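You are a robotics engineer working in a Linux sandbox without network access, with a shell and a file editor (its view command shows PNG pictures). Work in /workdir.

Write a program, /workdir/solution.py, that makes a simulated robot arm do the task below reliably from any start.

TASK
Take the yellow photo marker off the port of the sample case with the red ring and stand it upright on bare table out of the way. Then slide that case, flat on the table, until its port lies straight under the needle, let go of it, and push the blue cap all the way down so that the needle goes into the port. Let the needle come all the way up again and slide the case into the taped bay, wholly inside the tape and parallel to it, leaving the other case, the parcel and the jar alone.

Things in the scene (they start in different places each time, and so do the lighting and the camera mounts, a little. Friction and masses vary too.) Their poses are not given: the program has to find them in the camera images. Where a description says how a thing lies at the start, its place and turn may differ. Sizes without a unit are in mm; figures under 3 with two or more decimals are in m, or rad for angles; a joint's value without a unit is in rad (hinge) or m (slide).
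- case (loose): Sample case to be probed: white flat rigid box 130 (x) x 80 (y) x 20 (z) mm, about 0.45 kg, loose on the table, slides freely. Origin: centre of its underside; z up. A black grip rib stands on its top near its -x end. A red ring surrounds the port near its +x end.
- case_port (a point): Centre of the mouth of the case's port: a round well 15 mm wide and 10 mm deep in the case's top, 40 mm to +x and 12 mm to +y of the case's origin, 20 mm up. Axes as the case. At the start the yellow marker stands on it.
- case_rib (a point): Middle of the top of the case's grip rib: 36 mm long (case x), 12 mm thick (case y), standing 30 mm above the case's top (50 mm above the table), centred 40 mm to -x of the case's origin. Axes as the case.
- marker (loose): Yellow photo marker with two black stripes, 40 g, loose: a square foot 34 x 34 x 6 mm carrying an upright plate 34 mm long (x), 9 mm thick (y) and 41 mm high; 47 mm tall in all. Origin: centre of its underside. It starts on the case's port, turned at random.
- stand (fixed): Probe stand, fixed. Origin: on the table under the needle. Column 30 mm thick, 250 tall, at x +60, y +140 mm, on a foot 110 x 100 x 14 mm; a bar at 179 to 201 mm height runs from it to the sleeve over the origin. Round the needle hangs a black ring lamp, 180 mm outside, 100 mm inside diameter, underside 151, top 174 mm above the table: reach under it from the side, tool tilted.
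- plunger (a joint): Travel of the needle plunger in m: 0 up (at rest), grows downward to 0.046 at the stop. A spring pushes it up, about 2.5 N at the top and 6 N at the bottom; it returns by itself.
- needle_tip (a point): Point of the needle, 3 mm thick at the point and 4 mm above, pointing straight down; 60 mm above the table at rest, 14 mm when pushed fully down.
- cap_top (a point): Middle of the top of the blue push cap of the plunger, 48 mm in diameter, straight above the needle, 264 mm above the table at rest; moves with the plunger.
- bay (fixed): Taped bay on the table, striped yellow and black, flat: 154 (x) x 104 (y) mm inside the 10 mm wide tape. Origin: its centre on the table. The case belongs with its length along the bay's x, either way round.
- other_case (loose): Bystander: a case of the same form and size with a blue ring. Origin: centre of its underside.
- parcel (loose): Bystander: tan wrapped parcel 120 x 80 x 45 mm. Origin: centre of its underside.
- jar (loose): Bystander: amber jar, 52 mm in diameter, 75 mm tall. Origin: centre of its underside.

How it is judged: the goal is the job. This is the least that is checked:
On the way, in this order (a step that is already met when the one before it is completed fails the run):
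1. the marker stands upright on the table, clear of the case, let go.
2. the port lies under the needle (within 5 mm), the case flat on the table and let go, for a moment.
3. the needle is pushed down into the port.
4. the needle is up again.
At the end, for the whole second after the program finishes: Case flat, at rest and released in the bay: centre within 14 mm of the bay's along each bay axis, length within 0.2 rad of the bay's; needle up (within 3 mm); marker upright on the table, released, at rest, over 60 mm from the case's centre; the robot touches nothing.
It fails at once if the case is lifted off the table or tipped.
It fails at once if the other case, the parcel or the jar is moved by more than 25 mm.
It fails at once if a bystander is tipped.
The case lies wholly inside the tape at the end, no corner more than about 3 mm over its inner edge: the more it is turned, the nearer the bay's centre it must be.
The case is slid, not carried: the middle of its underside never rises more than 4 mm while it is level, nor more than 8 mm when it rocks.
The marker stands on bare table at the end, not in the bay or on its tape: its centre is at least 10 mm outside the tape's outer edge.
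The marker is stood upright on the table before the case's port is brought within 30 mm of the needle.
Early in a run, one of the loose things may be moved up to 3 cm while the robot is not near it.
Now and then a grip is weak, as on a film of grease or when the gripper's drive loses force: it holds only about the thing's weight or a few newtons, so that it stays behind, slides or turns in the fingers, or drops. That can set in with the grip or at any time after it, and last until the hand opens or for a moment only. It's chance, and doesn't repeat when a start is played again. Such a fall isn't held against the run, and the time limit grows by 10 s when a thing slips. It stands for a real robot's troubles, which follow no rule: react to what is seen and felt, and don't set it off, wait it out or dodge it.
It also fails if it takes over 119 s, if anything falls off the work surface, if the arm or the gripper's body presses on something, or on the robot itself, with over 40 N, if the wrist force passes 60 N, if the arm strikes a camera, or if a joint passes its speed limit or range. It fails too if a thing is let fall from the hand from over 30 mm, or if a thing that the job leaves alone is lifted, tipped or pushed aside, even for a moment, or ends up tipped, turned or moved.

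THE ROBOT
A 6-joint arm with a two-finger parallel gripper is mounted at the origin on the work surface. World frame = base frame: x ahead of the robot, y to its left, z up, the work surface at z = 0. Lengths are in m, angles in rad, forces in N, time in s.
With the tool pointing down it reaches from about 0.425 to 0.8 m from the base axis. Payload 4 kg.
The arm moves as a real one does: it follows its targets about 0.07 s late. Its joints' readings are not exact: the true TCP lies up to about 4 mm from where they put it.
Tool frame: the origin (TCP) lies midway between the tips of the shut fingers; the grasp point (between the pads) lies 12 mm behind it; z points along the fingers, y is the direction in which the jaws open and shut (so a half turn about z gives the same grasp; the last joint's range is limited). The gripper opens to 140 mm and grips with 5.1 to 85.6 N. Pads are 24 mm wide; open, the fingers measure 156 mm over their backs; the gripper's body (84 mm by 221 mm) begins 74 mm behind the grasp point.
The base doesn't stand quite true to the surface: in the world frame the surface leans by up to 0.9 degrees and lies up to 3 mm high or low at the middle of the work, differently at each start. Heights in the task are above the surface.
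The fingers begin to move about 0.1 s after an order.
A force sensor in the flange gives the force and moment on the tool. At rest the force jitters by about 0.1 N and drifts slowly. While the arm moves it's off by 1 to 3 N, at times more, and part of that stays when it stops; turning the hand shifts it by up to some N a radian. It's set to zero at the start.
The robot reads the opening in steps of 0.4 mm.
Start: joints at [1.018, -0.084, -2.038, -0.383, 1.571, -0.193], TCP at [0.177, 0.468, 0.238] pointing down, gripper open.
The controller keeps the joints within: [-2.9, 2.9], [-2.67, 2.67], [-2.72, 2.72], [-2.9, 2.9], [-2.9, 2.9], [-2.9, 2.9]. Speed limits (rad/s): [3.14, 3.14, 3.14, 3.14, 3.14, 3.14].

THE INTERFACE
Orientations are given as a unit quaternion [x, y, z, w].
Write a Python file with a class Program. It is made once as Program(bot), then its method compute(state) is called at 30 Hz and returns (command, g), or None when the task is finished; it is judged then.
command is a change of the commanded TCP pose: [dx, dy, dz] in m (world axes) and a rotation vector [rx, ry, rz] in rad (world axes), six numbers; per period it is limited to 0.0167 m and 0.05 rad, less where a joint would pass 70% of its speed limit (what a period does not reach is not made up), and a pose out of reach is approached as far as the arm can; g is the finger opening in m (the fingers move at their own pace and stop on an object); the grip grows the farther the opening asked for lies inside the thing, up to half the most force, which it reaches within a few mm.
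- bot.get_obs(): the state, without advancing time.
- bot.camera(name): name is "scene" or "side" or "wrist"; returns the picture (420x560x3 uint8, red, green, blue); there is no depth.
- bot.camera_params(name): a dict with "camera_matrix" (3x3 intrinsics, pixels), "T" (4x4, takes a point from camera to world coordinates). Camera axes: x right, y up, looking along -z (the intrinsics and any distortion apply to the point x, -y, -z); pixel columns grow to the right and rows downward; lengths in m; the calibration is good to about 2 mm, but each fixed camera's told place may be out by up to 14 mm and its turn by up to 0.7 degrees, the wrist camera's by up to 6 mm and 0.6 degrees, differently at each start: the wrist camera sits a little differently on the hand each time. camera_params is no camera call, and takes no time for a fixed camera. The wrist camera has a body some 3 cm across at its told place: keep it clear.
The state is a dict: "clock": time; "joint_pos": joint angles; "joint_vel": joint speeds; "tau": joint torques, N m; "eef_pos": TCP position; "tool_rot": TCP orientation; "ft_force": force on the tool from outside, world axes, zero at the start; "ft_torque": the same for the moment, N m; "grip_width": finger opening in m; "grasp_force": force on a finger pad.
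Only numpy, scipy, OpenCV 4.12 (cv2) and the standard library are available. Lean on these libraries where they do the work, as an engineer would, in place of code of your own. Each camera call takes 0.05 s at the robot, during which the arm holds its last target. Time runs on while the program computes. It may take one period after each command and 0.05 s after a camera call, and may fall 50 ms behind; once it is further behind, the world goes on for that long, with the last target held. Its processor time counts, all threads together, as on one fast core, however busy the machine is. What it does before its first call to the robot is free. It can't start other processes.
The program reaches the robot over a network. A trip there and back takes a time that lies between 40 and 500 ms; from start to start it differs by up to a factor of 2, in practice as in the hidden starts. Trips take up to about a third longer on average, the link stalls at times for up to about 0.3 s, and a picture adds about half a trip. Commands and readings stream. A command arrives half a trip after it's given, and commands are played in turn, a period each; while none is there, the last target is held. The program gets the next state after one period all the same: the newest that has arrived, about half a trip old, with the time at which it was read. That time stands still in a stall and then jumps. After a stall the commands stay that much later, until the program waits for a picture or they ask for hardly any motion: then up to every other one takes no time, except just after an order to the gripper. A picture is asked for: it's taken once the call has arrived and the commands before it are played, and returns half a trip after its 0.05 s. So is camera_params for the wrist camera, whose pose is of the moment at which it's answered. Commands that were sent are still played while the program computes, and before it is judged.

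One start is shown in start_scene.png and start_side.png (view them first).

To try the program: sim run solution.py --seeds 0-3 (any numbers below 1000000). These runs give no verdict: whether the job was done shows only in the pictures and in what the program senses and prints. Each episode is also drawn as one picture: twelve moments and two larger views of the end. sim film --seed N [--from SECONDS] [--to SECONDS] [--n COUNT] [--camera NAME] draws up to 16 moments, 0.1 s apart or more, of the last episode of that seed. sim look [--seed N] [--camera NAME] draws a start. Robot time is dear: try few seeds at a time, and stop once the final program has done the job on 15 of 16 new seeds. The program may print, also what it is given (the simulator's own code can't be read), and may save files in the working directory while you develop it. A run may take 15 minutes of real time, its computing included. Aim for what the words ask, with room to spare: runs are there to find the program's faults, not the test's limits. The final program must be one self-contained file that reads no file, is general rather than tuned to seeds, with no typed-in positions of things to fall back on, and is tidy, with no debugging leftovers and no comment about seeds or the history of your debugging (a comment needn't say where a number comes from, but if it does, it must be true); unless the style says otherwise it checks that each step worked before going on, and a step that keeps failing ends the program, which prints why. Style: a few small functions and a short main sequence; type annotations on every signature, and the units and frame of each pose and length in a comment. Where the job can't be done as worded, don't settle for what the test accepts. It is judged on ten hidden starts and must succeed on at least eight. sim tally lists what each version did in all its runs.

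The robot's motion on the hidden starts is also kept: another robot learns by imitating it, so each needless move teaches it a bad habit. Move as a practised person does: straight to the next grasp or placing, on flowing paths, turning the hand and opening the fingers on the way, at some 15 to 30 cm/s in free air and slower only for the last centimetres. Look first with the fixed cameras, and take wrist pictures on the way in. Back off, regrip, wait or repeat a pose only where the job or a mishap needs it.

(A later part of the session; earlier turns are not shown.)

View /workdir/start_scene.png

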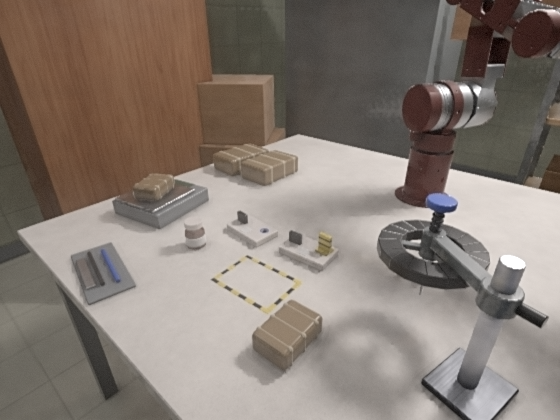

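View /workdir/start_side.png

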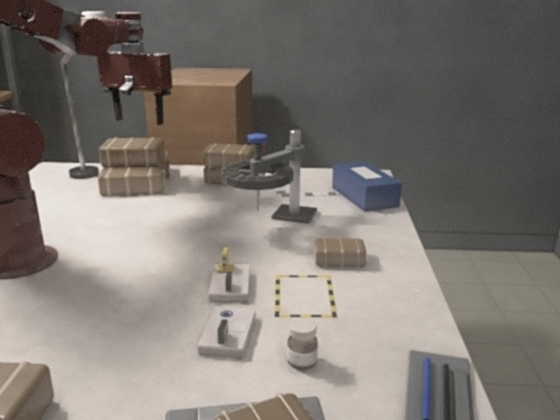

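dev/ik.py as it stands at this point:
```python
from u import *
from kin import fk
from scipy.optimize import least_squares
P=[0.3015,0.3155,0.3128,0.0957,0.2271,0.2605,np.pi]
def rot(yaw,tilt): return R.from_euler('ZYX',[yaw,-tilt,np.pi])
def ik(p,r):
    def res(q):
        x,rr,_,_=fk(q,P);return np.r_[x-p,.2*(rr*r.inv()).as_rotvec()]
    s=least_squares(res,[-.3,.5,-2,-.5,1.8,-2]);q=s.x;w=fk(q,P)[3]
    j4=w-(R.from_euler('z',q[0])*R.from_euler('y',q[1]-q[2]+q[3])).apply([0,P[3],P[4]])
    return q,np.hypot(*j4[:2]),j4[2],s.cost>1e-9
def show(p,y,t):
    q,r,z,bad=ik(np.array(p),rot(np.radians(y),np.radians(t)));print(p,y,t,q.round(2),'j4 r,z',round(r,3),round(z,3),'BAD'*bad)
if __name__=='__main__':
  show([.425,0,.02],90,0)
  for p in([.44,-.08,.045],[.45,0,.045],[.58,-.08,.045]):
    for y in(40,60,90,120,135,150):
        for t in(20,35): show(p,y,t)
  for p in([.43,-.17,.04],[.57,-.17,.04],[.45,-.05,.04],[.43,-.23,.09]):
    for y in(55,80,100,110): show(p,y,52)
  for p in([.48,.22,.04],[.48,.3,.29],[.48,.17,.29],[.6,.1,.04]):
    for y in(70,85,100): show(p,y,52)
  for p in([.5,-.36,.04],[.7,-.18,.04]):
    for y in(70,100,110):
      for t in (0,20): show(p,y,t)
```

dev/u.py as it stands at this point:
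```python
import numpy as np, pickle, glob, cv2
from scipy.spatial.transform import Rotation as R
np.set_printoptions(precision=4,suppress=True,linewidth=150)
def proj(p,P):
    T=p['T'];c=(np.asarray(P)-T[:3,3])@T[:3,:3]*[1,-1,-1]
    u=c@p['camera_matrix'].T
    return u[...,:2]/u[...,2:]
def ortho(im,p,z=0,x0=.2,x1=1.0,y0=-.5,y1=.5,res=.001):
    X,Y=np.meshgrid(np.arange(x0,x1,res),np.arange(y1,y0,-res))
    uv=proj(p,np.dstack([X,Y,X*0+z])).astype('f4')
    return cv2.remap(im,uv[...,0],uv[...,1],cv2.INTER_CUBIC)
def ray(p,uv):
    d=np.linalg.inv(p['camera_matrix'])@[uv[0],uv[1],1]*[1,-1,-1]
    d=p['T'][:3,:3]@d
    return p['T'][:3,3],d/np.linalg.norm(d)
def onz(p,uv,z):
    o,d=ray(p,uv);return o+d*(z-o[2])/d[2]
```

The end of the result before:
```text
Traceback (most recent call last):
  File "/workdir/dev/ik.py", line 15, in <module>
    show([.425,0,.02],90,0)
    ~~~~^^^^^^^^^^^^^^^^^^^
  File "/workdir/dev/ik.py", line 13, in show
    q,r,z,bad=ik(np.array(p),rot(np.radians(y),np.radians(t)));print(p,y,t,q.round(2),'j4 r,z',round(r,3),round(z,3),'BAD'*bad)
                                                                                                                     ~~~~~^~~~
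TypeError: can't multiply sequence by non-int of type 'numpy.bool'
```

```bash
cd /workdir/dev; sed -i "s/'BAD'\*bad/'BAD'*int(bad)/" ik.py; python3 ik.py
```

```text
[0.425, 0, 0.02] 90 0 [-0.23  0.43 -2.53 -1.39  1.57 -1.8 ] j4 r,z 0.187 0.281 
[0.44, -0.08, 0.045] 40 20 [-0.6   0.49 -2.62 -1.64  1.91 -1.28] j4 r,z 0.159 0.267 
[0.44, -0.08, 0.045] 40 35 [-0.76  0.69 -2.68 -1.87  2.18 -1.43] j4 r,z 0.131 0.24 
[0.44, -0.08, 0.045] 60 20 [-0.61  0.34 -2.53 -1.28  1.92 -1.66] j4 r,z 0.188 0.297 
[0.44, -0.08, 0.045] 60 35 [-0.75  0.36 -2.54 -1.17  2.16 -1.84] j4 r,z 0.186 0.294 
[0.44, -0.08, 0.045] 90 20 [-0.57  0.27 -2.35 -0.86  1.86 -2.17] j4 r,z 0.239 0.334 
[0.44, -0.08, 0.045] 90 35 [-0.67  0.31 -2.21 -0.53  2.04 -2.34] j4 r,z 0.279 0.349 
[0.44, -0.08, 0.045] 120 20 [-0.5   0.29 -2.19 -0.61  1.75 -2.62] j4 r,z 0.283 0.357 
[0.44, -0.08, 0.045] 120 35 [-0.56  0.41 -1.91 -0.2   1.84 -2.73] j4 r,z 0.354 0.378 
[0.44, -0.08, 0.045] 135 20 [-0.46  0.31 -2.12 -0.53  1.68 -2.84] j4 r,z 0.299 0.364 
[0.44, -0.08, 0.045] 135 35 [-0.49  0.46 -1.81 -0.1   1.74 -2.9 ] j4 r,z 0.38 0.385 
[0.44, -0.08, 0.045] 150 20 [-0.42  0.33 -2.09 -0.49  1.61 -3.04] j4 r,z 0.31 0.367 
[0.44, -0.08, 0.045] 150 35 [-0.43  0.49 -1.74 -0.05  1.63 -3.06] j4 r,z 0.396 0.388 
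[0.45, 0, 0.045] 40 20 [-0.4   0.59 -2.63 -1.81  1.88 -1.07] j4 r,z 0.15 0.253 
[0.45, 0, 0.045] 40 35 [-0.56  0.93 -2.67 -2.25  2.15 -1.19] j4 r,z 0.114 0.21 
[0.45, 0, 0.045] 60 20 [-0.42  0.41 -2.57 -1.45  1.92 -1.46] j4 r,z 0.175 0.281 
[0.45, 0, 0.045] 60 35 [-0.58  0.49 -2.62 -1.51  2.18 -1.63] j4 r,z 0.158 0.267 
[0.45, 0, 0.045] 90 20 [-0.41  0.29 -2.41 -0.98  1.89 -2.  ] j4 r,z 0.224 0.322 
[0.45, 0, 0.045] 90 35 [-0.52  0.3  -2.32 -0.7   2.09 -2.18] j4 r,z 0.25 0.333 
[0.45, 0, 0.045] 120 20 [-0.35  0.29 -2.23 -0.67  1.79 -2.47] j4 r,z 0.273 0.351 
[0.45, 0, 0.045] 120 35 [-0.42  0.38 -1.99 -0.28  1.91 -2.61] j4 r,z 0.334 0.37 
[0.45, 0, 0.045] 135 20 [-0.31  0.3  -2.15 -0.58  1.73 -2.69] j4 r,z 0.292 0.36 
[0.45, 0, 0.045] 135 35 [-0.36  0.43 -1.87 -0.16  1.81 -2.78] j4 r,z 0.366 0.38 
[0.45, 0, 0.045] 150 20 [-0.27  0.32 -2.1  -0.51  1.66 -2.9 ] j4 r,z 0.306 0.365 
[0.45, 0, 0.045] 150 35 [-0.29  0.48 -1.77 -0.08  1.7  -2.95] j4 r,z 0.389 0.386 
[0.58, -0.08, 0.045] 40 20 [-0.44  0.66 -2.15 -1.38  1.89 -1.12] j4 r,z 0.297 0.256 
[0.58, -0.08, 0.045] 40 35 [-0.56  0.8  -2.21 -1.66  2.15 -1.19] j4 r,z 0.267 0.21 
[0.58, -0.08, 0.045] 60 20 [-0.46  0.6  -2.06 -1.11  1.92 -1.5 ] j4 r,z 0.323 0.284 
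[0.58, -0.08, 0.045] 60 35 [-0.57  0.64 -2.1  -1.14  2.18 -1.63] j4 r,z 0.312 0.266 
[0.58, -0.08, 0.045] 90 20 [-0.44  0.58 -1.87 -0.72  1.88 -2.04] j4 r,z 0.372 0.325 
[0.58, -0.08, 0.045] 90 35 [-0.53  0.62 -1.75 -0.46  2.09 -2.19] j4 r,z 0.402 0.334 
[0.58, -0.08, 0.045] 120 20 [-0.4   0.62 -1.67 -0.44  1.78 -2.52] j4 r,z 0.419 0.353 
[0.58, -0.08, 0.045] 120 35 [-0.45  0.75 -1.36 -0.01  1.9  -2.63] j4 r,z 0.484 0.372 
[0.58, -0.08, 0.045] 135 20 [-0.36  0.64 -1.59 -0.34  1.71 -2.74] j4 r,z 0.436 0.361 
[0.58, -0.08, 0.045] 135 35 [-0.4   0.82 -1.19  0.13  1.79 -2.82] j4 r,z 0.513 0.382 
[0.58, -0.08, 0.045] 150 20 [-0.33  0.67 -1.53 -0.28  1.64 -2.96] j4 r,z 0.448 0.366 
[0.58, -0.08, 0.045] 150 35 [-0.35  0.88 -1.08  0.22  1.67 -3.  ] j4 r,z 0.533 0.387 
[0.43, -0.17, 0.04] 55 52 [-1.03  0.4  -2.33 -0.67  2.37 -2.2 ] j4 r,z 0.249 0.306 
[0.43, -0.17, 0.04] 80 52 [-0.93  0.49 -1.9  -0.1   2.18 -2.57] j4 r,z 0.363 0.351 
[0.43, -0.17, 0.04] 100 52 [-0.84  0.63 -1.59  0.18  2.   -2.77] j4 r,z 0.434 0.367 
[0.43, -0.17, 0.04] 110 52 [-0.78  0.69 -1.46  0.28  1.91 -2.86] j4 r,z 0.462 0.372 
[0.57, -0.17, 0.04] 55 52 [-0.81  0.71 -2.   -0.89  2.45 -1.89] j4 r,z 0.337 0.257 
[0.57, -0.17, 0.04] 80 52 [-0.76  0.76 -1.5  -0.08  2.29 -2.39] j4 r,z 0.458 0.331 
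[0.57, -0.17, 0.04] 100 52 [-0.69  0.95 -1.05  0.35  2.11 -2.65] j4 r,z 0.541 0.359 
[0.57, -0.17, 0.04] 110 52 [-0.65  1.06 -0.8   0.53  2.01 -2.76] j4 r,z 0.575 0.367 
[0.45, -0.05, 0.04] 55 52 [-0.82  0.54 -2.59 -1.29  2.45 -1.91] j4 r,z 0.167 0.26 
[0.45, -0.05, 0.04] 80 52 [-0.75  0.39 -2.18 -0.4   2.3  -2.38] j4 r,z 0.289 0.33 
[0.45, -0.05, 0.04] 100 52 [-0.65  0.5  -1.85 -0.03  2.13 -2.63] j4 r,z 0.374 0.356 
[0.45, -0.05, 0.04] 110 52 [-0.6   0.57 -1.7   0.1   2.04 -2.73] j4 r,z 0.409 0.364 
[0.43, -0.23, 0.09] 55 52 [-1.1   0.31 -2.11 -0.31  2.34 -2.28] j4 r,z 0.302 0.367 
[0.43, -0.23, 0.09] 80 52 [-1.    0.5  -1.66  0.17  2.14 -2.62] j4 r,z 0.411 0.406 
[0.43, -0.23, 0.09] 100 52 [-0.9   0.66 -1.34  0.41  1.96 -2.82] j4 r,z 0.477 0.42 
[0.43, -0.23, 0.09] 110 52 [-0.85  0.73 -1.21  0.5   1.86 -2.91] j4 r,z 0.502 0.424 
[0.48, 0.22, 0.04] 70 52 [-0.17  1.1  -2.38 -2.13  2.46 -1.28] j4 r,z 0.178 0.15 
[0.48, 0.22, 0.04] 85 52 [-0.17  0.72 -2.36 -1.4   2.47 -1.71] j4 r,z 0.227 0.226 
[0.48, 0.22, 0.04] 100 52 [-0.15  0.55 -2.16 -0.75  2.41 -2.07] j4 r,z 0.297 0.287 
[0.48, 0.3, 0.29] 70 52 [ 0.03  0.11 -2.45 -1.43  2.39 -1.  ] j4 r,z 0.207 0.354 
[0.48, 0.3, 0.29] 85 52 [-0.   -0.03 -2.26 -0.77  2.47 -1.43] j4 r,z 0.236 0.425 
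[0.48, 0.3, 0.29] 100 52 [ 0.    0.01 -1.94 -0.17  2.46 -1.84] j4 r,z 0.294 0.499 
[0.48, 0.17, 0.29] 70 52 [-0.29 -0.29 -2.44 -0.65  2.48 -1.48] j4 r,z 0.173 0.434 
[0.48, 0.17, 0.29] 85 52 [-0.28 -0.2  -2.11 -0.1   2.45 -1.88] j4 r,z 0.233 0.505 
[0.48, 0.17, 0.29] 100 52 [-0.25 -0.   -1.77  0.29  2.37 -2.2 ] j4 r,z 0.307 0.556 
[0.6, 0.1, 0.04] 70 52 [-0.35  0.86 -2.08 -1.36  2.48 -1.58] j4 r,z 0.302 0.201 
[0.6, 0.1, 0.04] 85 52 [-0.34  0.72 -1.89 -0.73  2.44 -1.97] j4 r,z 0.367 0.27 
[0.6, 0.1, 0.04] 100 52 [-0.31  0.75 -1.58 -0.23  2.34 -2.28] j4 r,z 0.441 0.316 
[0.5, -0.36, 0.04] 70 0 [-0.78  0.66 -1.84 -0.93  1.57 -2.  ] j4 r,z 0.382 0.301 
[0.5, -0.36, 0.04] 70 20 [-0.91  0.67 -1.69 -0.6   1.87 -2.16] j4 r,z 0.416 0.328 
[0.5, -0.36, 0.04] 100 0 [-0.78  0.66 -1.84 -0.93  1.57 -2.53] j4 r,z 0.382 0.301 
[0.5, -0.36, 0.04] 100 20 [-0.86  0.72 -1.49 -0.34  1.75 -2.63] j4 r,z 0.459 0.352 
[0.5, -0.36, 0.04] 110 0 [-0.78  0.66 -1.84 -0.93  1.57 -2.7 ] j4 r,z 0.382 0.301 
[0.5, -0.36, 0.04] 110 20 [-0.84  0.74 -1.44 -0.28  1.7  -2.78] j4 r,z 0.47 0.357 
[0.7, -0.18, 0.04] 70 0 [-0.38  0.9  -1.36 -0.68  1.57 -1.61] j4 r,z 0.489 0.3 
[0.7, -0.18, 0.04] 70 20 [-0.51  0.9  -1.37 -0.64  1.92 -1.74] j4 r,z 0.486 0.298 
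[0.7, -0.18, 0.04] 100 0 [-0.38  0.9  -1.36 -0.68  1.57 -2.13] j4 r,z 0.489 0.3 
[0.7, -0.18, 0.04] 100 20 [-0.48  0.97 -1.09 -0.27  1.84 -2.26] j4 r,z 0.536 0.334 
[0.7, -0.18, 0.04] 110 0 [-0.38  0.9  -1.36 -0.68  1.57 -2.3 ] j4 r,z 0.489 0.3 
[0.7, -0.18, 0.04] 110 20 [-0.47  1.   -0.99 -0.16  1.81 -2.42] j4 r,z 0.551 0.343
```

```bash
cd /workdir/dev; cat > vis.py <<'E'
"""Probe the red-ringed sample case under the needle and park it in the taped bay.

Lengths are in m, angles in rad, forces in N; the frame is the world's unless a comment names another.
A thing's pose is [x, y, z, yaw] of its origin. A hand pose is [x, y, z, yaw, tilt] of the grasp point:
the fingers lean from straight down by tilt towards the heading yaw, with the wrist camera on top.
"""
from dataclasses import dataclass
from itertools import product
from typing import Any, Callable, Generator, Sequence

import cv2
import numpy as np
from scipy.interpolate import make_interp_spline
from scipy.ndimage import gaussian_filter, map_coordinates, maximum_filter, uniform_filter1d
from scipy.optimize import least_squares
from scipy.spatial.transform import Rotation

Array = np.ndarray
Numbers = Sequence[float] | Array


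def box(length: float, width: float, low: float, high: float, x: float = 0, y: float = 0) -> Array:
    """Corners of a box centred over (x, y); m, in its owner's frame."""
    return np.array(list(product((x - length / 2, x + length / 2), (y - width / 2, y + width / 2), (low, high))))


def disc(radius: float, z: float, x: float = 0, y: float = 0) -> Array:
    """Rim of a level disc centred over (x, y); m, in its owner's frame."""
    angle = np.linspace(0, 2 * np.pi, 24, endpoint=False)
    return np.c_[x + radius * np.cos(angle), y + radius * np.sin(angle), np.full(24, z)]


PORT = np.array([0.040, 0.012, 0.020])
RIB = np.array([-0.040, 0.0, 0.035])
RING_SHAPE = [disc(0.013, PORT[2], *PORT[:2])]
CASE_SHAPE = RING_SHAPE + [box(0.036, 0.012, 0.020, 0.050, RIB[0])]
MARKER_SHAPE = [box(0.034, 0.034, 0, 0.006), box(0.034, 0.009, 0.006, 0.047)]
BAY_SHAPE = ([box(0.174, 0.010, 0, 0, y=y) for y in (-0.057, 0.057)]
             + [box(0.010, 0.124, 0, 0, x=x) for x in (-0.082, 0.082)])
WORK_CENTRE, WORK_RADIUS = np.array([0.61, 0.0]), 0.46


class Failure(Exception):
    """A step did not work."""


def carried(pose: Array, points: Numbers) -> Array:
    """World places of points given in the frame of a thing's pose."""
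    c, s = np.cos(pose[3]), np.sin(pose[3])
    return np.asarray(points) @ np.array([[c, s, 0], [-s, c, 0], [0, 0, 1]]) + pose[:3]


def placed(local: Array, point: Numbers, yaw: float) -> Array:
    """Pose of a thing turned by yaw whose point `local` (own frame) lies at the world point."""
    return np.append(point - carried(np.array([0, 0, 0, yaw]), local), yaw)


def nearest(yaw: float, to: float, period: float) -> float:
    """The equivalent of yaw, for a symmetry of the given period, that lies nearest to `to`."""
    return to + (yaw - to + period / 2) % period - period / 2


@dataclass
class View:
    rgb: Array
    matrix: Array
    pose: Array

    def __post_init__(self) -> None:
        few = self.rgb[::6, ::6].reshape(-1, 3)
        white = np.median(few[few.sum(1) >= np.percentile(few.sum(1), 70)], axis=0)
        self.rgb = self.rgb.astype(np.float32) / white.astype(np.float32)

    def project(self, points: Array) -> Array:
        ray = (points - self.pose[:3, 3]) @ self.pose[:3, :3] * (1, -1, -1) @ self.matrix.T
        return ray[..., :2] / ray[..., 2:]

    def sample(self, pixels: Array) -> Array:
        return cv2.remap(self.rgb, pixels.astype(np.float32), None, cv2.INTER_LINEAR, borderValue=(1, 1, 1))


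def strength(rgb: Array, colour: str) -> Array:
    r, g, b = np.moveaxis(rgb, -1, 0)
    light = rgb.max(-1) + 0.15
    return np.clip({"yellow": (np.minimum(r, g) - b - np.abs(r - g) / 2) / light, "blue": (b - np.maximum(r, g)) / light,
                    "red": (r - np.maximum(g, b)) / light, "tan": np.minimum(r - g, g - b) / light,
                    "amber": (r - g - np.abs(g - b) / 2) / light,
                    "black": 0.9 - light - 2 * np.ptp(rgb, axis=-1), "tape": (r + g) / 2 - b}[colour], 0, 1)


def match(image: Array, size: Numbers, rim: float, cell: float) -> tuple[Array, Array]:
    half = int((np.hypot(*size) / 2 + 0.012) / cell)
    x, y = np.mgrid[-half:half + 1, -half:half + 1] * cell
    yaws = np.arange(0, np.pi, np.pi / 24) if size[0] != size[1] else np.zeros(1)
    scores = []
    for yaw in yaws:
        c, s = np.cos(yaw), np.sin(yaw)
        out = np.maximum(np.abs(c * x + s * y) - size[0] / 2, np.abs(c * y - s * x) - size[1] / 2)
        on = (out <= 0) & (out > -rim)
        off = (out < 0.012) & ~on
        scores.append(cv2.filter2D(image, -1, on / on.sum() - off / off.sum()))
    return np.max(scores, axis=0), yaws[np.argmax(scores, axis=0)]


def locate(views: list[View], colour: str, z: float, size: Numbers, near: Numbers = WORK_CENTRE,
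           within: Numbers = (0, WORK_RADIUS), rim: float = 1.0, dbg=None) -> Array:
    cell = 0.004 if max(size) > 0.04 or within[1] > 0.2 else 0.002
    steps = np.arange(-within[1] - max(size), within[1] + max(size), cell)
    grid = np.stack(np.meshgrid(near[0] + steps, near[1] + steps, [z], indexing="ij"), -1)[:, :, 0]
    distance = np.hypot(*np.meshgrid(steps, steps))
    maps = [match(strength(view.sample(view.project(grid)), colour), size, rim, cell) for view in views]
    allowed = (distance >= within[0]) & (distance <= within[1])
    both = np.prod([maximum_filter(score.clip(0) * allowed, int(0.04 / cell)) for score, _ in maps], axis=0)
    close = np.abs(grid - grid.reshape(-1, 3)[both.argmax()]).max(-1) <= 0.02 + cell
    weights, pull, turn = np.zeros((2, 2)), np.zeros(2), 0j
    sc=[]
    for view, (score, yaws) in zip(views, maps):
        peak = np.unravel_index((score * close * allowed).argmax(), score.shape)
        sc.append(score[peak])
        sight = grid[peak][:2] - view.pose[:2, 3]
        weight = np.eye(2) - 0.85 * np.outer(sight, sight) / (sight @ sight)
        weights, pull, turn = weights + weight, pull + weight @ grid[peak][:2], turn + np.exp(2j * yaws[peak])
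    if dbg is not None:
        far=np.abs(grid - grid.reshape(-1, 3)[both.argmax()]).max(-1) > max(0.07,max(size))
        dbg.append((colour,np.round(sc,2),round(float((both*far).max()/both.max()),2)))
    return np.r_[np.linalg.solve(weights, pull), z, np.angle(turn) / 2]


def find_case(views, port, dbg=None):
    rib = locate(views, "black", port[2] + RIB[2] - PORT[2], (0.02, 0.02), port, (0.055, 0.11),dbg=dbg)
    heading = lambda v: np.arctan2(v[1], v[0])
    return placed(PORT, port[:3], heading(port - rib) - heading(PORT - RIB))
E
cat > tv.py <<'E'
from u import *
from vis import *
import time,sys
fs=sorted(glob.glob('../data/s0*.pkl'))
out=[]
def draw(im,v,shape,pose,c):
    for s in shape:
        cv2.polylines(im,[(cv2.convexHull(v.project(carried(pose,s)).astype('f4'))*16).astype('i4')],True,c,1,cv2.LINE_AA,4)
for f in fs:
    d=pickle.load(open(f,'rb'));dbg=[];t=time.process_time()
    V=[View(d[n][0],d[n][1]['camera_matrix'],d[n][1]['T']) for n in('scene','side')]
    cap=locate(V,'blue',.258,(.044,.044),dbg=dbg)
    mk=locate(V,'yellow',.04,(.026,.026),dbg=dbg)
    case=find_case(V,np.r_[mk[:2],.02,0],dbg)
    ring=locate(V,'blue',.02,(.022,.022),dbg=dbg)
    oc=find_case(V,ring,dbg)
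    bay=locate(V,'tape',0,(.174,.124),rim=.01,dbg=dbg)
    par=locate(V,'tan',.03,(.12,.08),dbg=dbg)
    jar=locate(V,'amber',.04,(.044,.044),dbg=dbg)
    print(f[-7:-4],round(time.process_time()-t,2),*[f'{a}{b}{c}' for a,b,c in dbg])
    print('    cap',cap[:2].round(3),'mk',mk[:2].round(3),'d',np.hypot(*(cap-mk)[:2]).round(3),'yaw',np.degrees(case[3]).round(),'bay',bay[:2].round(3),np.degrees(bay[3]%np.pi).round())
    v=V[1];im=d['side'][0].copy()
    z=lambda p,h=0:np.r_[p[:2],h,p[3]]
    draw(im,v,[disc(.024,.264)],z(cap),(255,0,0));draw(im,v,CASE_SHAPE+[box(.13,.08,0,.02)],case,(255,0,0));draw(im,v,CASE_SHAPE+[box(.13,.08,0,.02)],oc,(0,0,255))
    draw(im,v,BAY_SHAPE,bay,(0,255,0));draw(im,v,[box(.12,.08,0,.045)],z(par),(255,0,255));draw(im,v,[np.r_[disc(.026,0),disc(.026,.075)]],z(jar),(0,255,255))
    out.append(im[110:420,100:500])
cv2.imwrite('../m0.png',np.vstack([np.hstack(out[i:i+4]) for i in range(0,16,4)])[...,::-1])
E
python3 tv.py
```

View /workdir/m0.png

```text
000 1.58 blue[0.22 0.16]0.05 yellow[0.13 0.14]0.2 black[0.17 0.19]0.05 blue[0.11 0.11]0.13 black[0.13 0.14]0.24 tape[0.09 0.08]0.13 tan[0.05 0.03]0.1 amber[0.03 0.04]0.08
    cap [0.601 0.167] mk [ 0.517 -0.026] d 0.211 yaw 89.0 bay [ 0.683 -0.124] 75.0
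001 1.82 blue[0.21 0.16]0.03 yellow[0.14 0.15]0.34 black[0.24 0.16]0.07 blue[0.14 0.08]0.48 black[0.14 0.12]0.38 tape[0.07 0.11]0.15 tan[0.06 0.04]0.06 amber[0.05 0.06]0.04
    cap [0.553 0.233] mk [ 0.519 -0.036] d 0.271 yaw 96.0 bay [ 0.522 -0.28 ] 82.0
002 1.62 blue[0.24 0.15]0.01 yellow[0.14 0.11]0.15 black[0.22 0.27]0.08 blue[0.13 0.09]0.17 black[0.12 0.18]0.78 tape[0.1  0.07]0.14 tan[0.06 0.04]0.23 amber[0.06 0.05]0.04
    cap [0.596 0.211] mk [0.572 0.02 ] d 0.192 yaw 65.0 bay [ 0.697 -0.098] 82.0
003 1.53 blue[0.25 0.12]0.06 yellow[0.12 0.08]0.27 black[0.2  0.22]0.0 blue[0.11 0.07]0.36 black[0.13 0.09]0.0 tape[0.06 0.09]0.28 tan[0.06 0.03]0.38 amber[0.05 0.04]0.06
    cap [0.563 0.222] mk [ 0.549 -0.056] d 0.279 yaw 70.0 bay [ 0.53  -0.277] 94.0
004 1.42 blue[0.1  0.16]0.06 yellow[0.09 0.1 ]0.3 black[0.18 0.21]0.13 blue[0.11 0.11]0.23 black[0.12 0.14]0.4 tape[0.06 0.1 ]0.11 tan[0.04 0.03]0.2 amber[0.03 0.03]0.06
    cap [0.608 0.173] mk [ 0.561 -0.047] d 0.225 yaw 74.0 bay [ 0.513 -0.28 ] 75.0
005 1.43 blue[0.22 0.16]0.02 yellow[0.13 0.1 ]0.18 black[0.25 0.28]0.05 blue[0.14 0.11]0.15 black[0.13 0.11]0.32 tape[0.09 0.07]0.13 tan[0.06 0.03]0.33 amber[0.05 0.05]0.05
    cap [0.579 0.179] mk [ 0.449 -0.072] d 0.282 yaw 68.0 bay [ 0.676 -0.129] 90.0
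006 1.45 blue[0.1  0.16]0.04 yellow[0.1  0.13]0.29 black[0.2  0.23]0.11 blue[0.12 0.13]0.16 black[0.2  0.12]0.93 tape[0.09 0.1 ]0.1 tan[0.04 0.04]0.26 amber[0.05 0.05]0.05
    cap [0.579 0.247] mk [ 0.53  -0.016] d 0.268 yaw 90.0 bay [ 0.678 -0.124] 90.0
007 1.54 blue[0.23 0.17]0.01 yellow[0.13 0.14]0.2 black[0.21 0.22]0.0 blue[0.12 0.11]0.25 black[0.12 0.15]0.91 tape[0.07 0.11]0.21 tan[0.06 0.04]0.19 amber[0.05 0.05]0.08
    cap [0.53  0.278] mk [ 0.502 -0.034] d 0.313 yaw 85.0 bay [ 0.503 -0.279] 82.0
008 1.41 blue[0.2  0.15]0.06 yellow[0.1  0.11]0.23 black[0.14 0.2 ]0.01 blue[0.08 0.08]0.28 black[0.16 0.14]0.7 tape[0.04 0.1 ]0.22 tan[0.02 0.04]0.14 amber[0.04 0.05]0.1
    cap [0.589 0.257] mk [ 0.519 -0.085] d 0.349 yaw 70.0 bay [ 0.51  -0.306] 79.0
009 1.39 blue[0.24 0.12]0.05 yellow[0.13 0.07]0.22 black[0.27 0.12]0.05 blue[0.13 0.08]0.12 black[0.15 0.12]0.18 tape[0.11 0.07]0.1 tan[0.06 0.03]0.32 amber[0.07 0.04]0.06
    cap [0.564 0.252] mk [ 0.542 -0.021] d 0.274 yaw 86.0 bay [ 0.666 -0.115] 90.0
010 1.44 blue[0.19 0.13]0.05 yellow[0.13 0.1 ]0.2 black[0.18 0.16]0.02 blue[0.1 0.1]0.12 black[0.11 0.13]0.87 tape[0.05 0.08]0.15 tan[0.05 0.03]0.06 amber[0.04 0.03]0.25
    cap [0.589 0.191] mk [ 0.473 -0.09 ] d 0.304 yaw 85.0 bay [ 0.528 -0.263] 97.0
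011 1.55 blue[0.19 0.17]0.03 yellow[0.16 0.11]0.21 black[0.23 0.19]0.07 blue[0.13 0.11]0.28 black[0.16 0.12]0.68 tape[0.07 0.11]0.1 tan[0.04 0.04]0.19 amber[0.05 0.04]0.08
    cap [0.593 0.167] mk [ 0.545 -0.015] d 0.189 yaw 59.0 bay [ 0.534 -0.297] 90.0
012 1.83 blue[0.23 0.18]0.02 yellow[0.14 0.16]0.21 black[0.2  0.24]0.0 blue[0.1  0.14]0.15 black[0.1  0.22]0.75 tape[0.1  0.12]0.18 tan[0.06 0.05]0.08 amber[0.06 0.08]0.09
    cap [0.517 0.289] mk [ 0.466 -0.098] d 0.39 yaw 65.0 bay [ 0.673 -0.112] 82.0
013 1.75 blue[0.21 0.14]0.03 yellow[0.13 0.11]0.19 black[0.23 0.28]0.03 blue[0.13 0.1 ]0.15 black[0.13 0.14]0.21 tape[0.1  0.07]0.12 tan[0.06 0.03]0.23 amber[0.06 0.04]0.05
    cap [0.592 0.184] mk [ 0.494 -0.044] d 0.249 yaw 61.0 bay [ 0.675 -0.123] 79.0
014 1.68 blue[0.22 0.14]0.02 yellow[0.1  0.12]0.55 black[0.14 0.12]0.0 blue[0.11 0.13]0.19 black[0.12 0.18]0.01 tape[0.06 0.11]0.24 tan[0.05 0.04]0.24 amber[0.04 0.06]0.06
    cap [0.569 0.242] mk [ 0.55  -0.042] d 0.284 yaw 94.0 bay [ 0.527 -0.278] 82.0
015 1.45 blue[0.23 0.19]0.01 yellow[0.14 0.17]0.33 black[0.19 0.26]0.0 blue[0.12 0.13]0.45 black[0.13 0.14]0.07 tape[0.05 0.12]0.28 tan[0.06 0.04]0.06 amber[0.04 0.04]0.09
    cap [0.573 0.195] mk [ 0.489 -0.074] d 0.281 yaw 66.0 bay [ 0.529 -0.26 ] 90.0
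```

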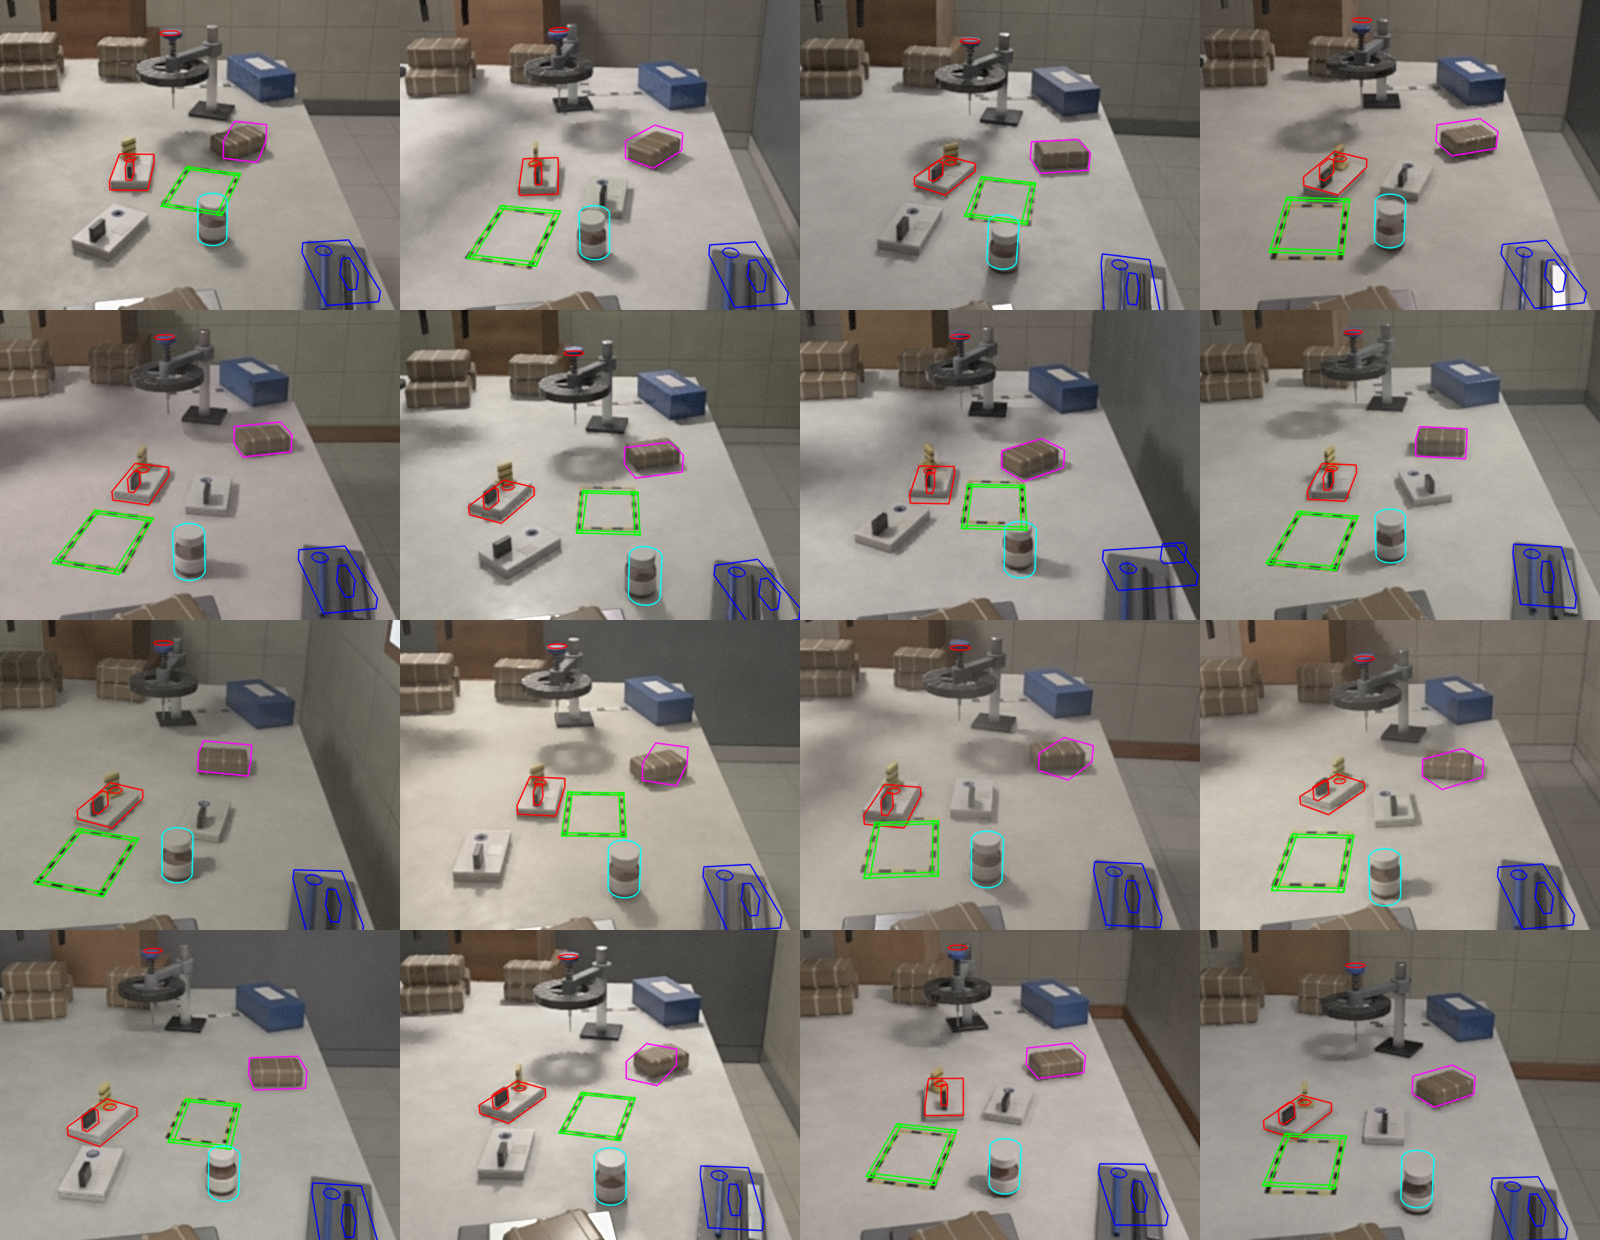

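```bash
cd /workdir/dev; cat >> vis.py <<'E'


def outline(view: View, shape: list[Array], pose: Array) -> tuple[Array, Array]:
    """Points (m, own frame) along the shape's silhouette, and its outward normals in the picture."""
    pixels = [view.project(carried(pose, solid)).astype(np.float32) for solid in shape]
    hulls = [cv2.convexHull(corners, returnPoints=False)[:, 0] for corners in pixels]
    points, normals = [], []
    for solid, corners, hull in zip(shape, pixels, hulls):
        others = [c[h] for c, h in zip(pixels, hulls) if c is not corners]
        for a, b in zip(hull, np.roll(hull, -1)):
            side = corners[b] - corners[a]
            count = int(np.hypot(*side) / 5) + 1
            for share in (np.arange(count) + 0.5) / count:
                if all(cv2.pointPolygonTest(o, (corners[a] + share * side).tolist(), True) < -1 for o in others):
                    points.append(solid[a] + share * (solid[b] - solid[a]))
                    normals.append(np.array([side[1], -side[0]]) / np.hypot(*side))
    return np.array(points), np.array(normals)


def refine(view: View, shape: list[Array], guess: Array, spread: Numbers, spans=(10, 5, 2.5)) -> tuple[Array, float]:
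    pose = guess
    for span in spans:
        points, normals = outline(view, shape, pose)
        steps = np.arange(-span, span + 0.1, 0.25)
        start = view.project(carried(pose, points))
        blue = view.sample(start[:, None] + normals[:, None] * steps[:, None])[..., 2]
        rise = uniform_filter1d(np.gradient(blue, 0.25, axis=1), 5, axis=1)
        shift, seen = steps[rise.argmax(1)], rise.max(1) > 0.05

        def misses(trial: Array) -> Array:
            return ((view.project(carried(trial, points)) - start) * normals).sum(1) - shift

        pose = least_squares(lambda trial: np.r_[misses(trial)[seen], (trial - guess) / spread], pose,
                             x_scale=spread, loss="cauchy", f_scale=span / 3, xtol=1e-4,max_nfev=15).x
    return pose, float(np.mean(seen & (np.abs(misses(pose)) < 1.2)))
E
cat > tf.py <<'E'
from u import *
from vis import *
import time
fs=sorted(glob.glob('../data/s0*.pkl'))
def draw(im,v,shape,pose,c,k=1):
    for s in shape:
        cv2.polylines(im,[(((cv2.convexHull(v.project(carried(pose,s)).astype('f4'))+.5)*k-.5)*16).astype('i4')],True,c,1,cv2.LINE_AA,4)
def fingers(w):
    return [box(.024,.004,-.03,0,y=s*(w/2+.002)) for s in(-1,1)]
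out=[]
for f in fs:
    d=pickle.load(open(f,'rb'));st=d['st'];H=np.eye(4);H[:3,:3]=R.from_quat(st['tool_rot']).as_matrix();H[:3,3]=st['eef_pos']
    v=View(d['wrist'][0],d['wrist'][1]['camera_matrix'],np.linalg.inv(H)@d['wrist'][1]['T'])
    t=time.process_time()
    sh=[box(.024,.008,-.02,0,y=s*(st['grip_width']/2+.004)) for s in(-1,1)]
    p,q=refine(v,sh,np.zeros(4),(.004,.004,.004,.01),(20,10,5,2.5))
    print(f[-7:-4],(p*1e3).round(1),round(q,2),round(time.process_time()-t,3),st['grip_width'])
    im=cv2.resize(d['wrist'][0],None,fx=3,fy=3,interpolation=cv2.INTER_CUBIC);draw(im,v,sh,p,(255,0,0),3)
    out.append(np.hstack([im[690:1020,180:420],im[690:1020,1260:1500]]))
cv2.imwrite('../m0.png',np.vstack([np.hstack(out[i:i+4]) for i in range(0,16,4)])[...,::-1])
E
python3 tf.py
```

View /workdir/m0.png

```text
000 [-3.4  1.2 -3.3 -8.8] 0.59 0.058 0.14052499999999998
001 [-2.4 -4.3 -2.6 -6.3] 0.59 0.046 0.14052499999999998
002 [-4.4  1.1 -0.7  5.1] 0.6 0.046 0.14052499999999998
003 [ 0.2 -0.2 -4.1 -4.3] 0.64 0.054 0.14052499999999998
004 [ 1.2 -0.2  2.9 -8.2] 0.57 0.054 0.14052499999999998
005 [4.2 1.4 0.9 4. ] 0.62 0.054 0.14052499999999998
006 [-0.5  1.6 -6.  -5.3] 0.62 0.053 0.14052499999999998
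007 [-0.5 -1.5 -3.3 -6. ] 0.59 0.053 0.14052499999999998
008 [-1.5 -1.7 -2.8  5.7] 0.6 0.049 0.14052499999999998
009 [ 0.2  2.5 -3.2 -1.8] 0.6 0.053 0.14052499999999998
010 [-3.3 -4.2  1.1 -6.9] 0.59 0.052 0.14052499999999998
011 [-4.7  2.2  0.4  2.5] 0.58 0.053 0.14052499999999998
012 [ 1.7 -0.8 -5.4 -0.8] 0.64 0.06 0.14052499999999998
013 [ 0.1  3.3 -4.1  2. ] 0.57 0.054 0.14052499999999998
014 [-2.5  1.1 -2.5 -2.4] 0.6 0.052 0.14052499999999998
015 [ 0.4 -5.7 -5.4 -1.1] 0.59 0.054 0.14052499999999998
```

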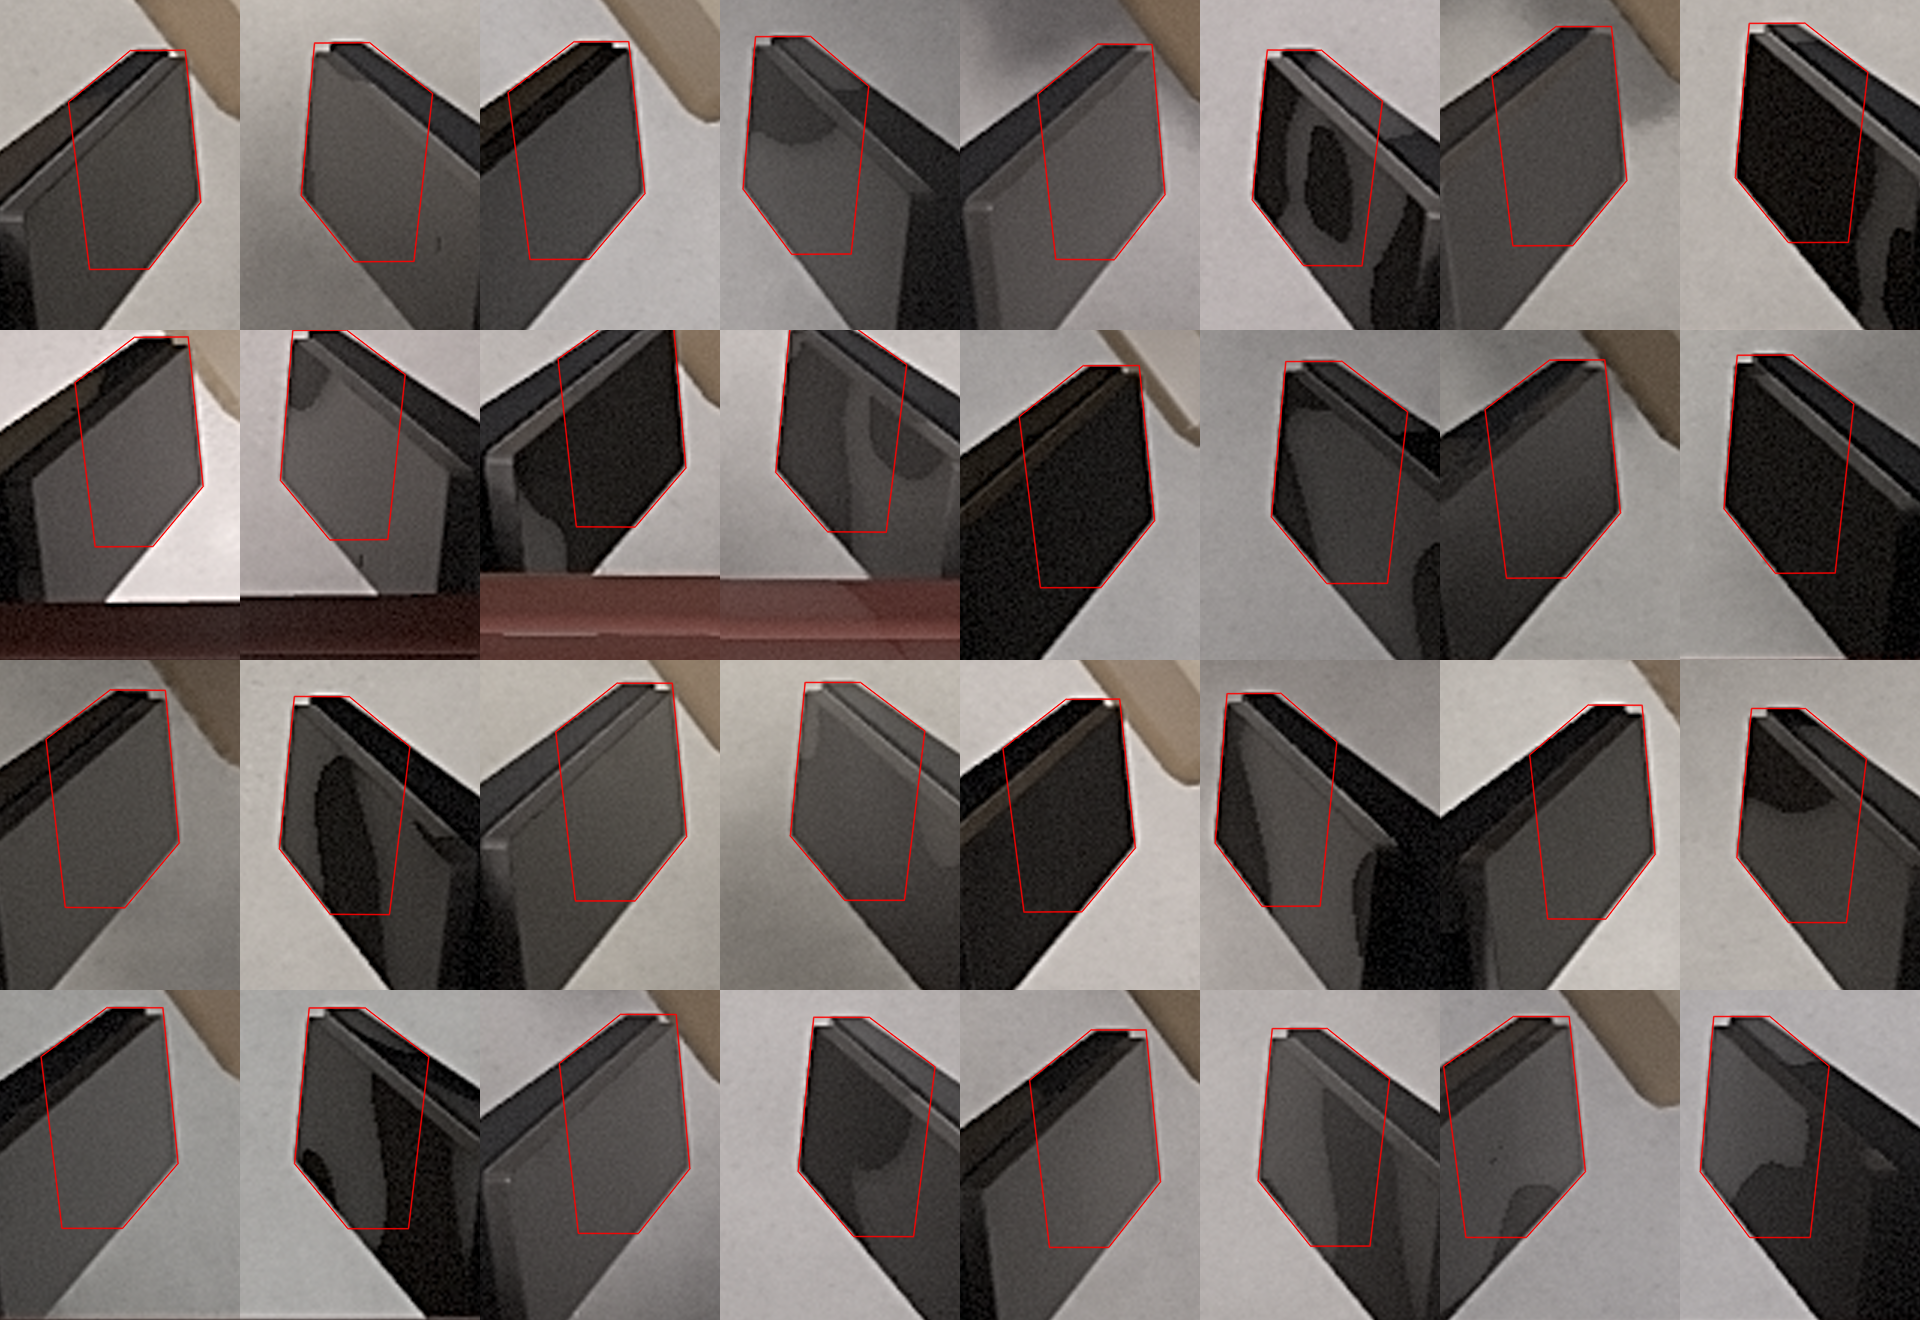

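```bash
cd /workdir/dev; cat > tf2.py <<'E'
from u import *
from vis import *
fs=sorted(glob.glob('../data/s0*.pkl'))
Vs=[]
for f in fs:
    d=pickle.load(open(f,'rb'));st=d['st'];H=np.eye(4);H[:3,:3]=R.from_quat(st['tool_rot']).as_matrix();H[:3,3]=st['eef_pos']
    Vs.append(View(d['wrist'][0],d['wrist'][1]['camera_matrix'],np.linalg.inv(H)@d['wrist'][1]['T']))
for v in Vs[:6]:
    g=v.rgb[290:375,:,1]; rr=v.rgb[290:375,:,0]-g
    cols=np.arange(90,470);gy=-np.diff(g,axis=0)[:,cols];i=gy.argmax(0)
    y=np.array([(gy[k-1:k+2,j].clip(0)*np.arange(k-1,k+2)).sum()/gy[k-1:k+2,j].clip(0).sum() for j,k in enumerate(i)])
    print('edge sag px', np.polyfit((cols-280)/190,y,2))
for wid in (.024,.023):
 for tip in (.007,.008):
  for back in (.008,.010,.012,.013,.014):
    sh=[np.r_[box(wid,tip,0,0,y=s*(.07+tip/2)),box(wid,back,-.04,-.04,y=s*(.07+back/2))] for s in(-1,1)]
    r=[refine(v,sh,np.zeros(4),(.004,.004,.004,.01),(20,10,5,2.5)) for v in Vs]
    P=np.array([x[0] for x in r])*1e3
    print(wid,tip,back,P.mean(0).round(1),P.std(0).round(1),np.mean([x[1] for x in r]).round(3))
E
python3 tf2.py
```

```text
edge sag px [ 0.0691 -1.2754 65.8061]
edge sag px [ 0.0951 -0.8154 59.2546]
edge sag px [ 0.0685  1.2274 63.8487]
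edge sag px [-0.025  -0.5413 51.9727]
edge sag px [ 0.4417 -1.0711 28.4507]
edge sag px [ 2.2518 -0.4198 21.3869]
0.024 0.007 0.008 [-0.3 -0.2 -3.6 -1.8] [2.3 2.5 2.6 5.2] 0.65
0.024 0.007 0.01 [-0.7 -0.2 -3.6 -0.9] [2.3 2.6 2.8 6.5] 0.696
0.024 0.007 0.012 [-0.9 -0.1 -3.4 -0.6] [2.3 2.5 2.7 5.9] 0.497
0.024 0.007 0.013 [-1.  -0.3 -3.2 -1.3] [2.3 2.5 2.5 4.5] 0.454
0.024 0.007 0.014 [-0.8 -0.2 -3.6 -0.2] [2.3 2.5 2.6 5.7] 0.46
0.024 0.008 0.008 [-0.4 -0.2 -3.5 -1.3] [2.3 2.5 2.6 5.4] 0.604
0.024 0.008 0.01 [-1.  -0.2 -3.2 -1.8] [2.3 2.5 2.6 5.7] 0.612
0.024 0.008 0.012 [-1.6 -0.2 -3.1 -1. ] [2.4 2.5 2.5 3.9] 0.449
0.024 0.008 0.013 [-1.7 -0.3 -3.  -0.4] [2.4 2.5 2.5 4.6] 0.408
0.024 0.008 0.014 [-1.7 -0.2 -3.3  0.4] [2.3 2.6 2.6 5.1] 0.38
0.023 0.007 0.008 [-0.2 -0.3 -3.2 -2.5] [2.3 2.6 2.5 5. ] 0.559
0.023 0.007 0.01 [-0.5 -0.3 -3.1 -2.1] [2.3 2.5 2.7 4.6] 0.69
0.023 0.007 0.012 [-0.9 -0.2 -3.1 -1.7] [2.3 2.5 2.6 5.1] 0.606
0.023 0.007 0.013 [-0.9 -0.2 -3.2 -0.8] [2.3 2.5 2.4 5. ] 0.534
0.023 0.007 0.014 [-0.9 -0.1 -3.7  0.8] [2.3 2.6 3.  7.7] 0.52
0.023 0.008 0.008 [-0.5 -0.3 -3.2 -2.1] [2.3 2.5 2.5 4.8] 0.59
0.023 0.008 0.01 [-0.7 -0.2 -3.  -1.6] [2.3 2.5 2.6 5. ] 0.695
0.023 0.008 0.012 [-1.1 -0.2 -3.2 -1.4] [2.3 2.5 2.6 4.7] 0.629
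0.023 0.008 0.013 [-1.2 -0.3 -3.5 -2.2] [2.3 2.4 2.5 5.2] 0.522
0.023 0.008 0.014 [-1.3 -0.2 -3.3 -0. ] [2.4 2.5 2.5 5.1] 0.487
```

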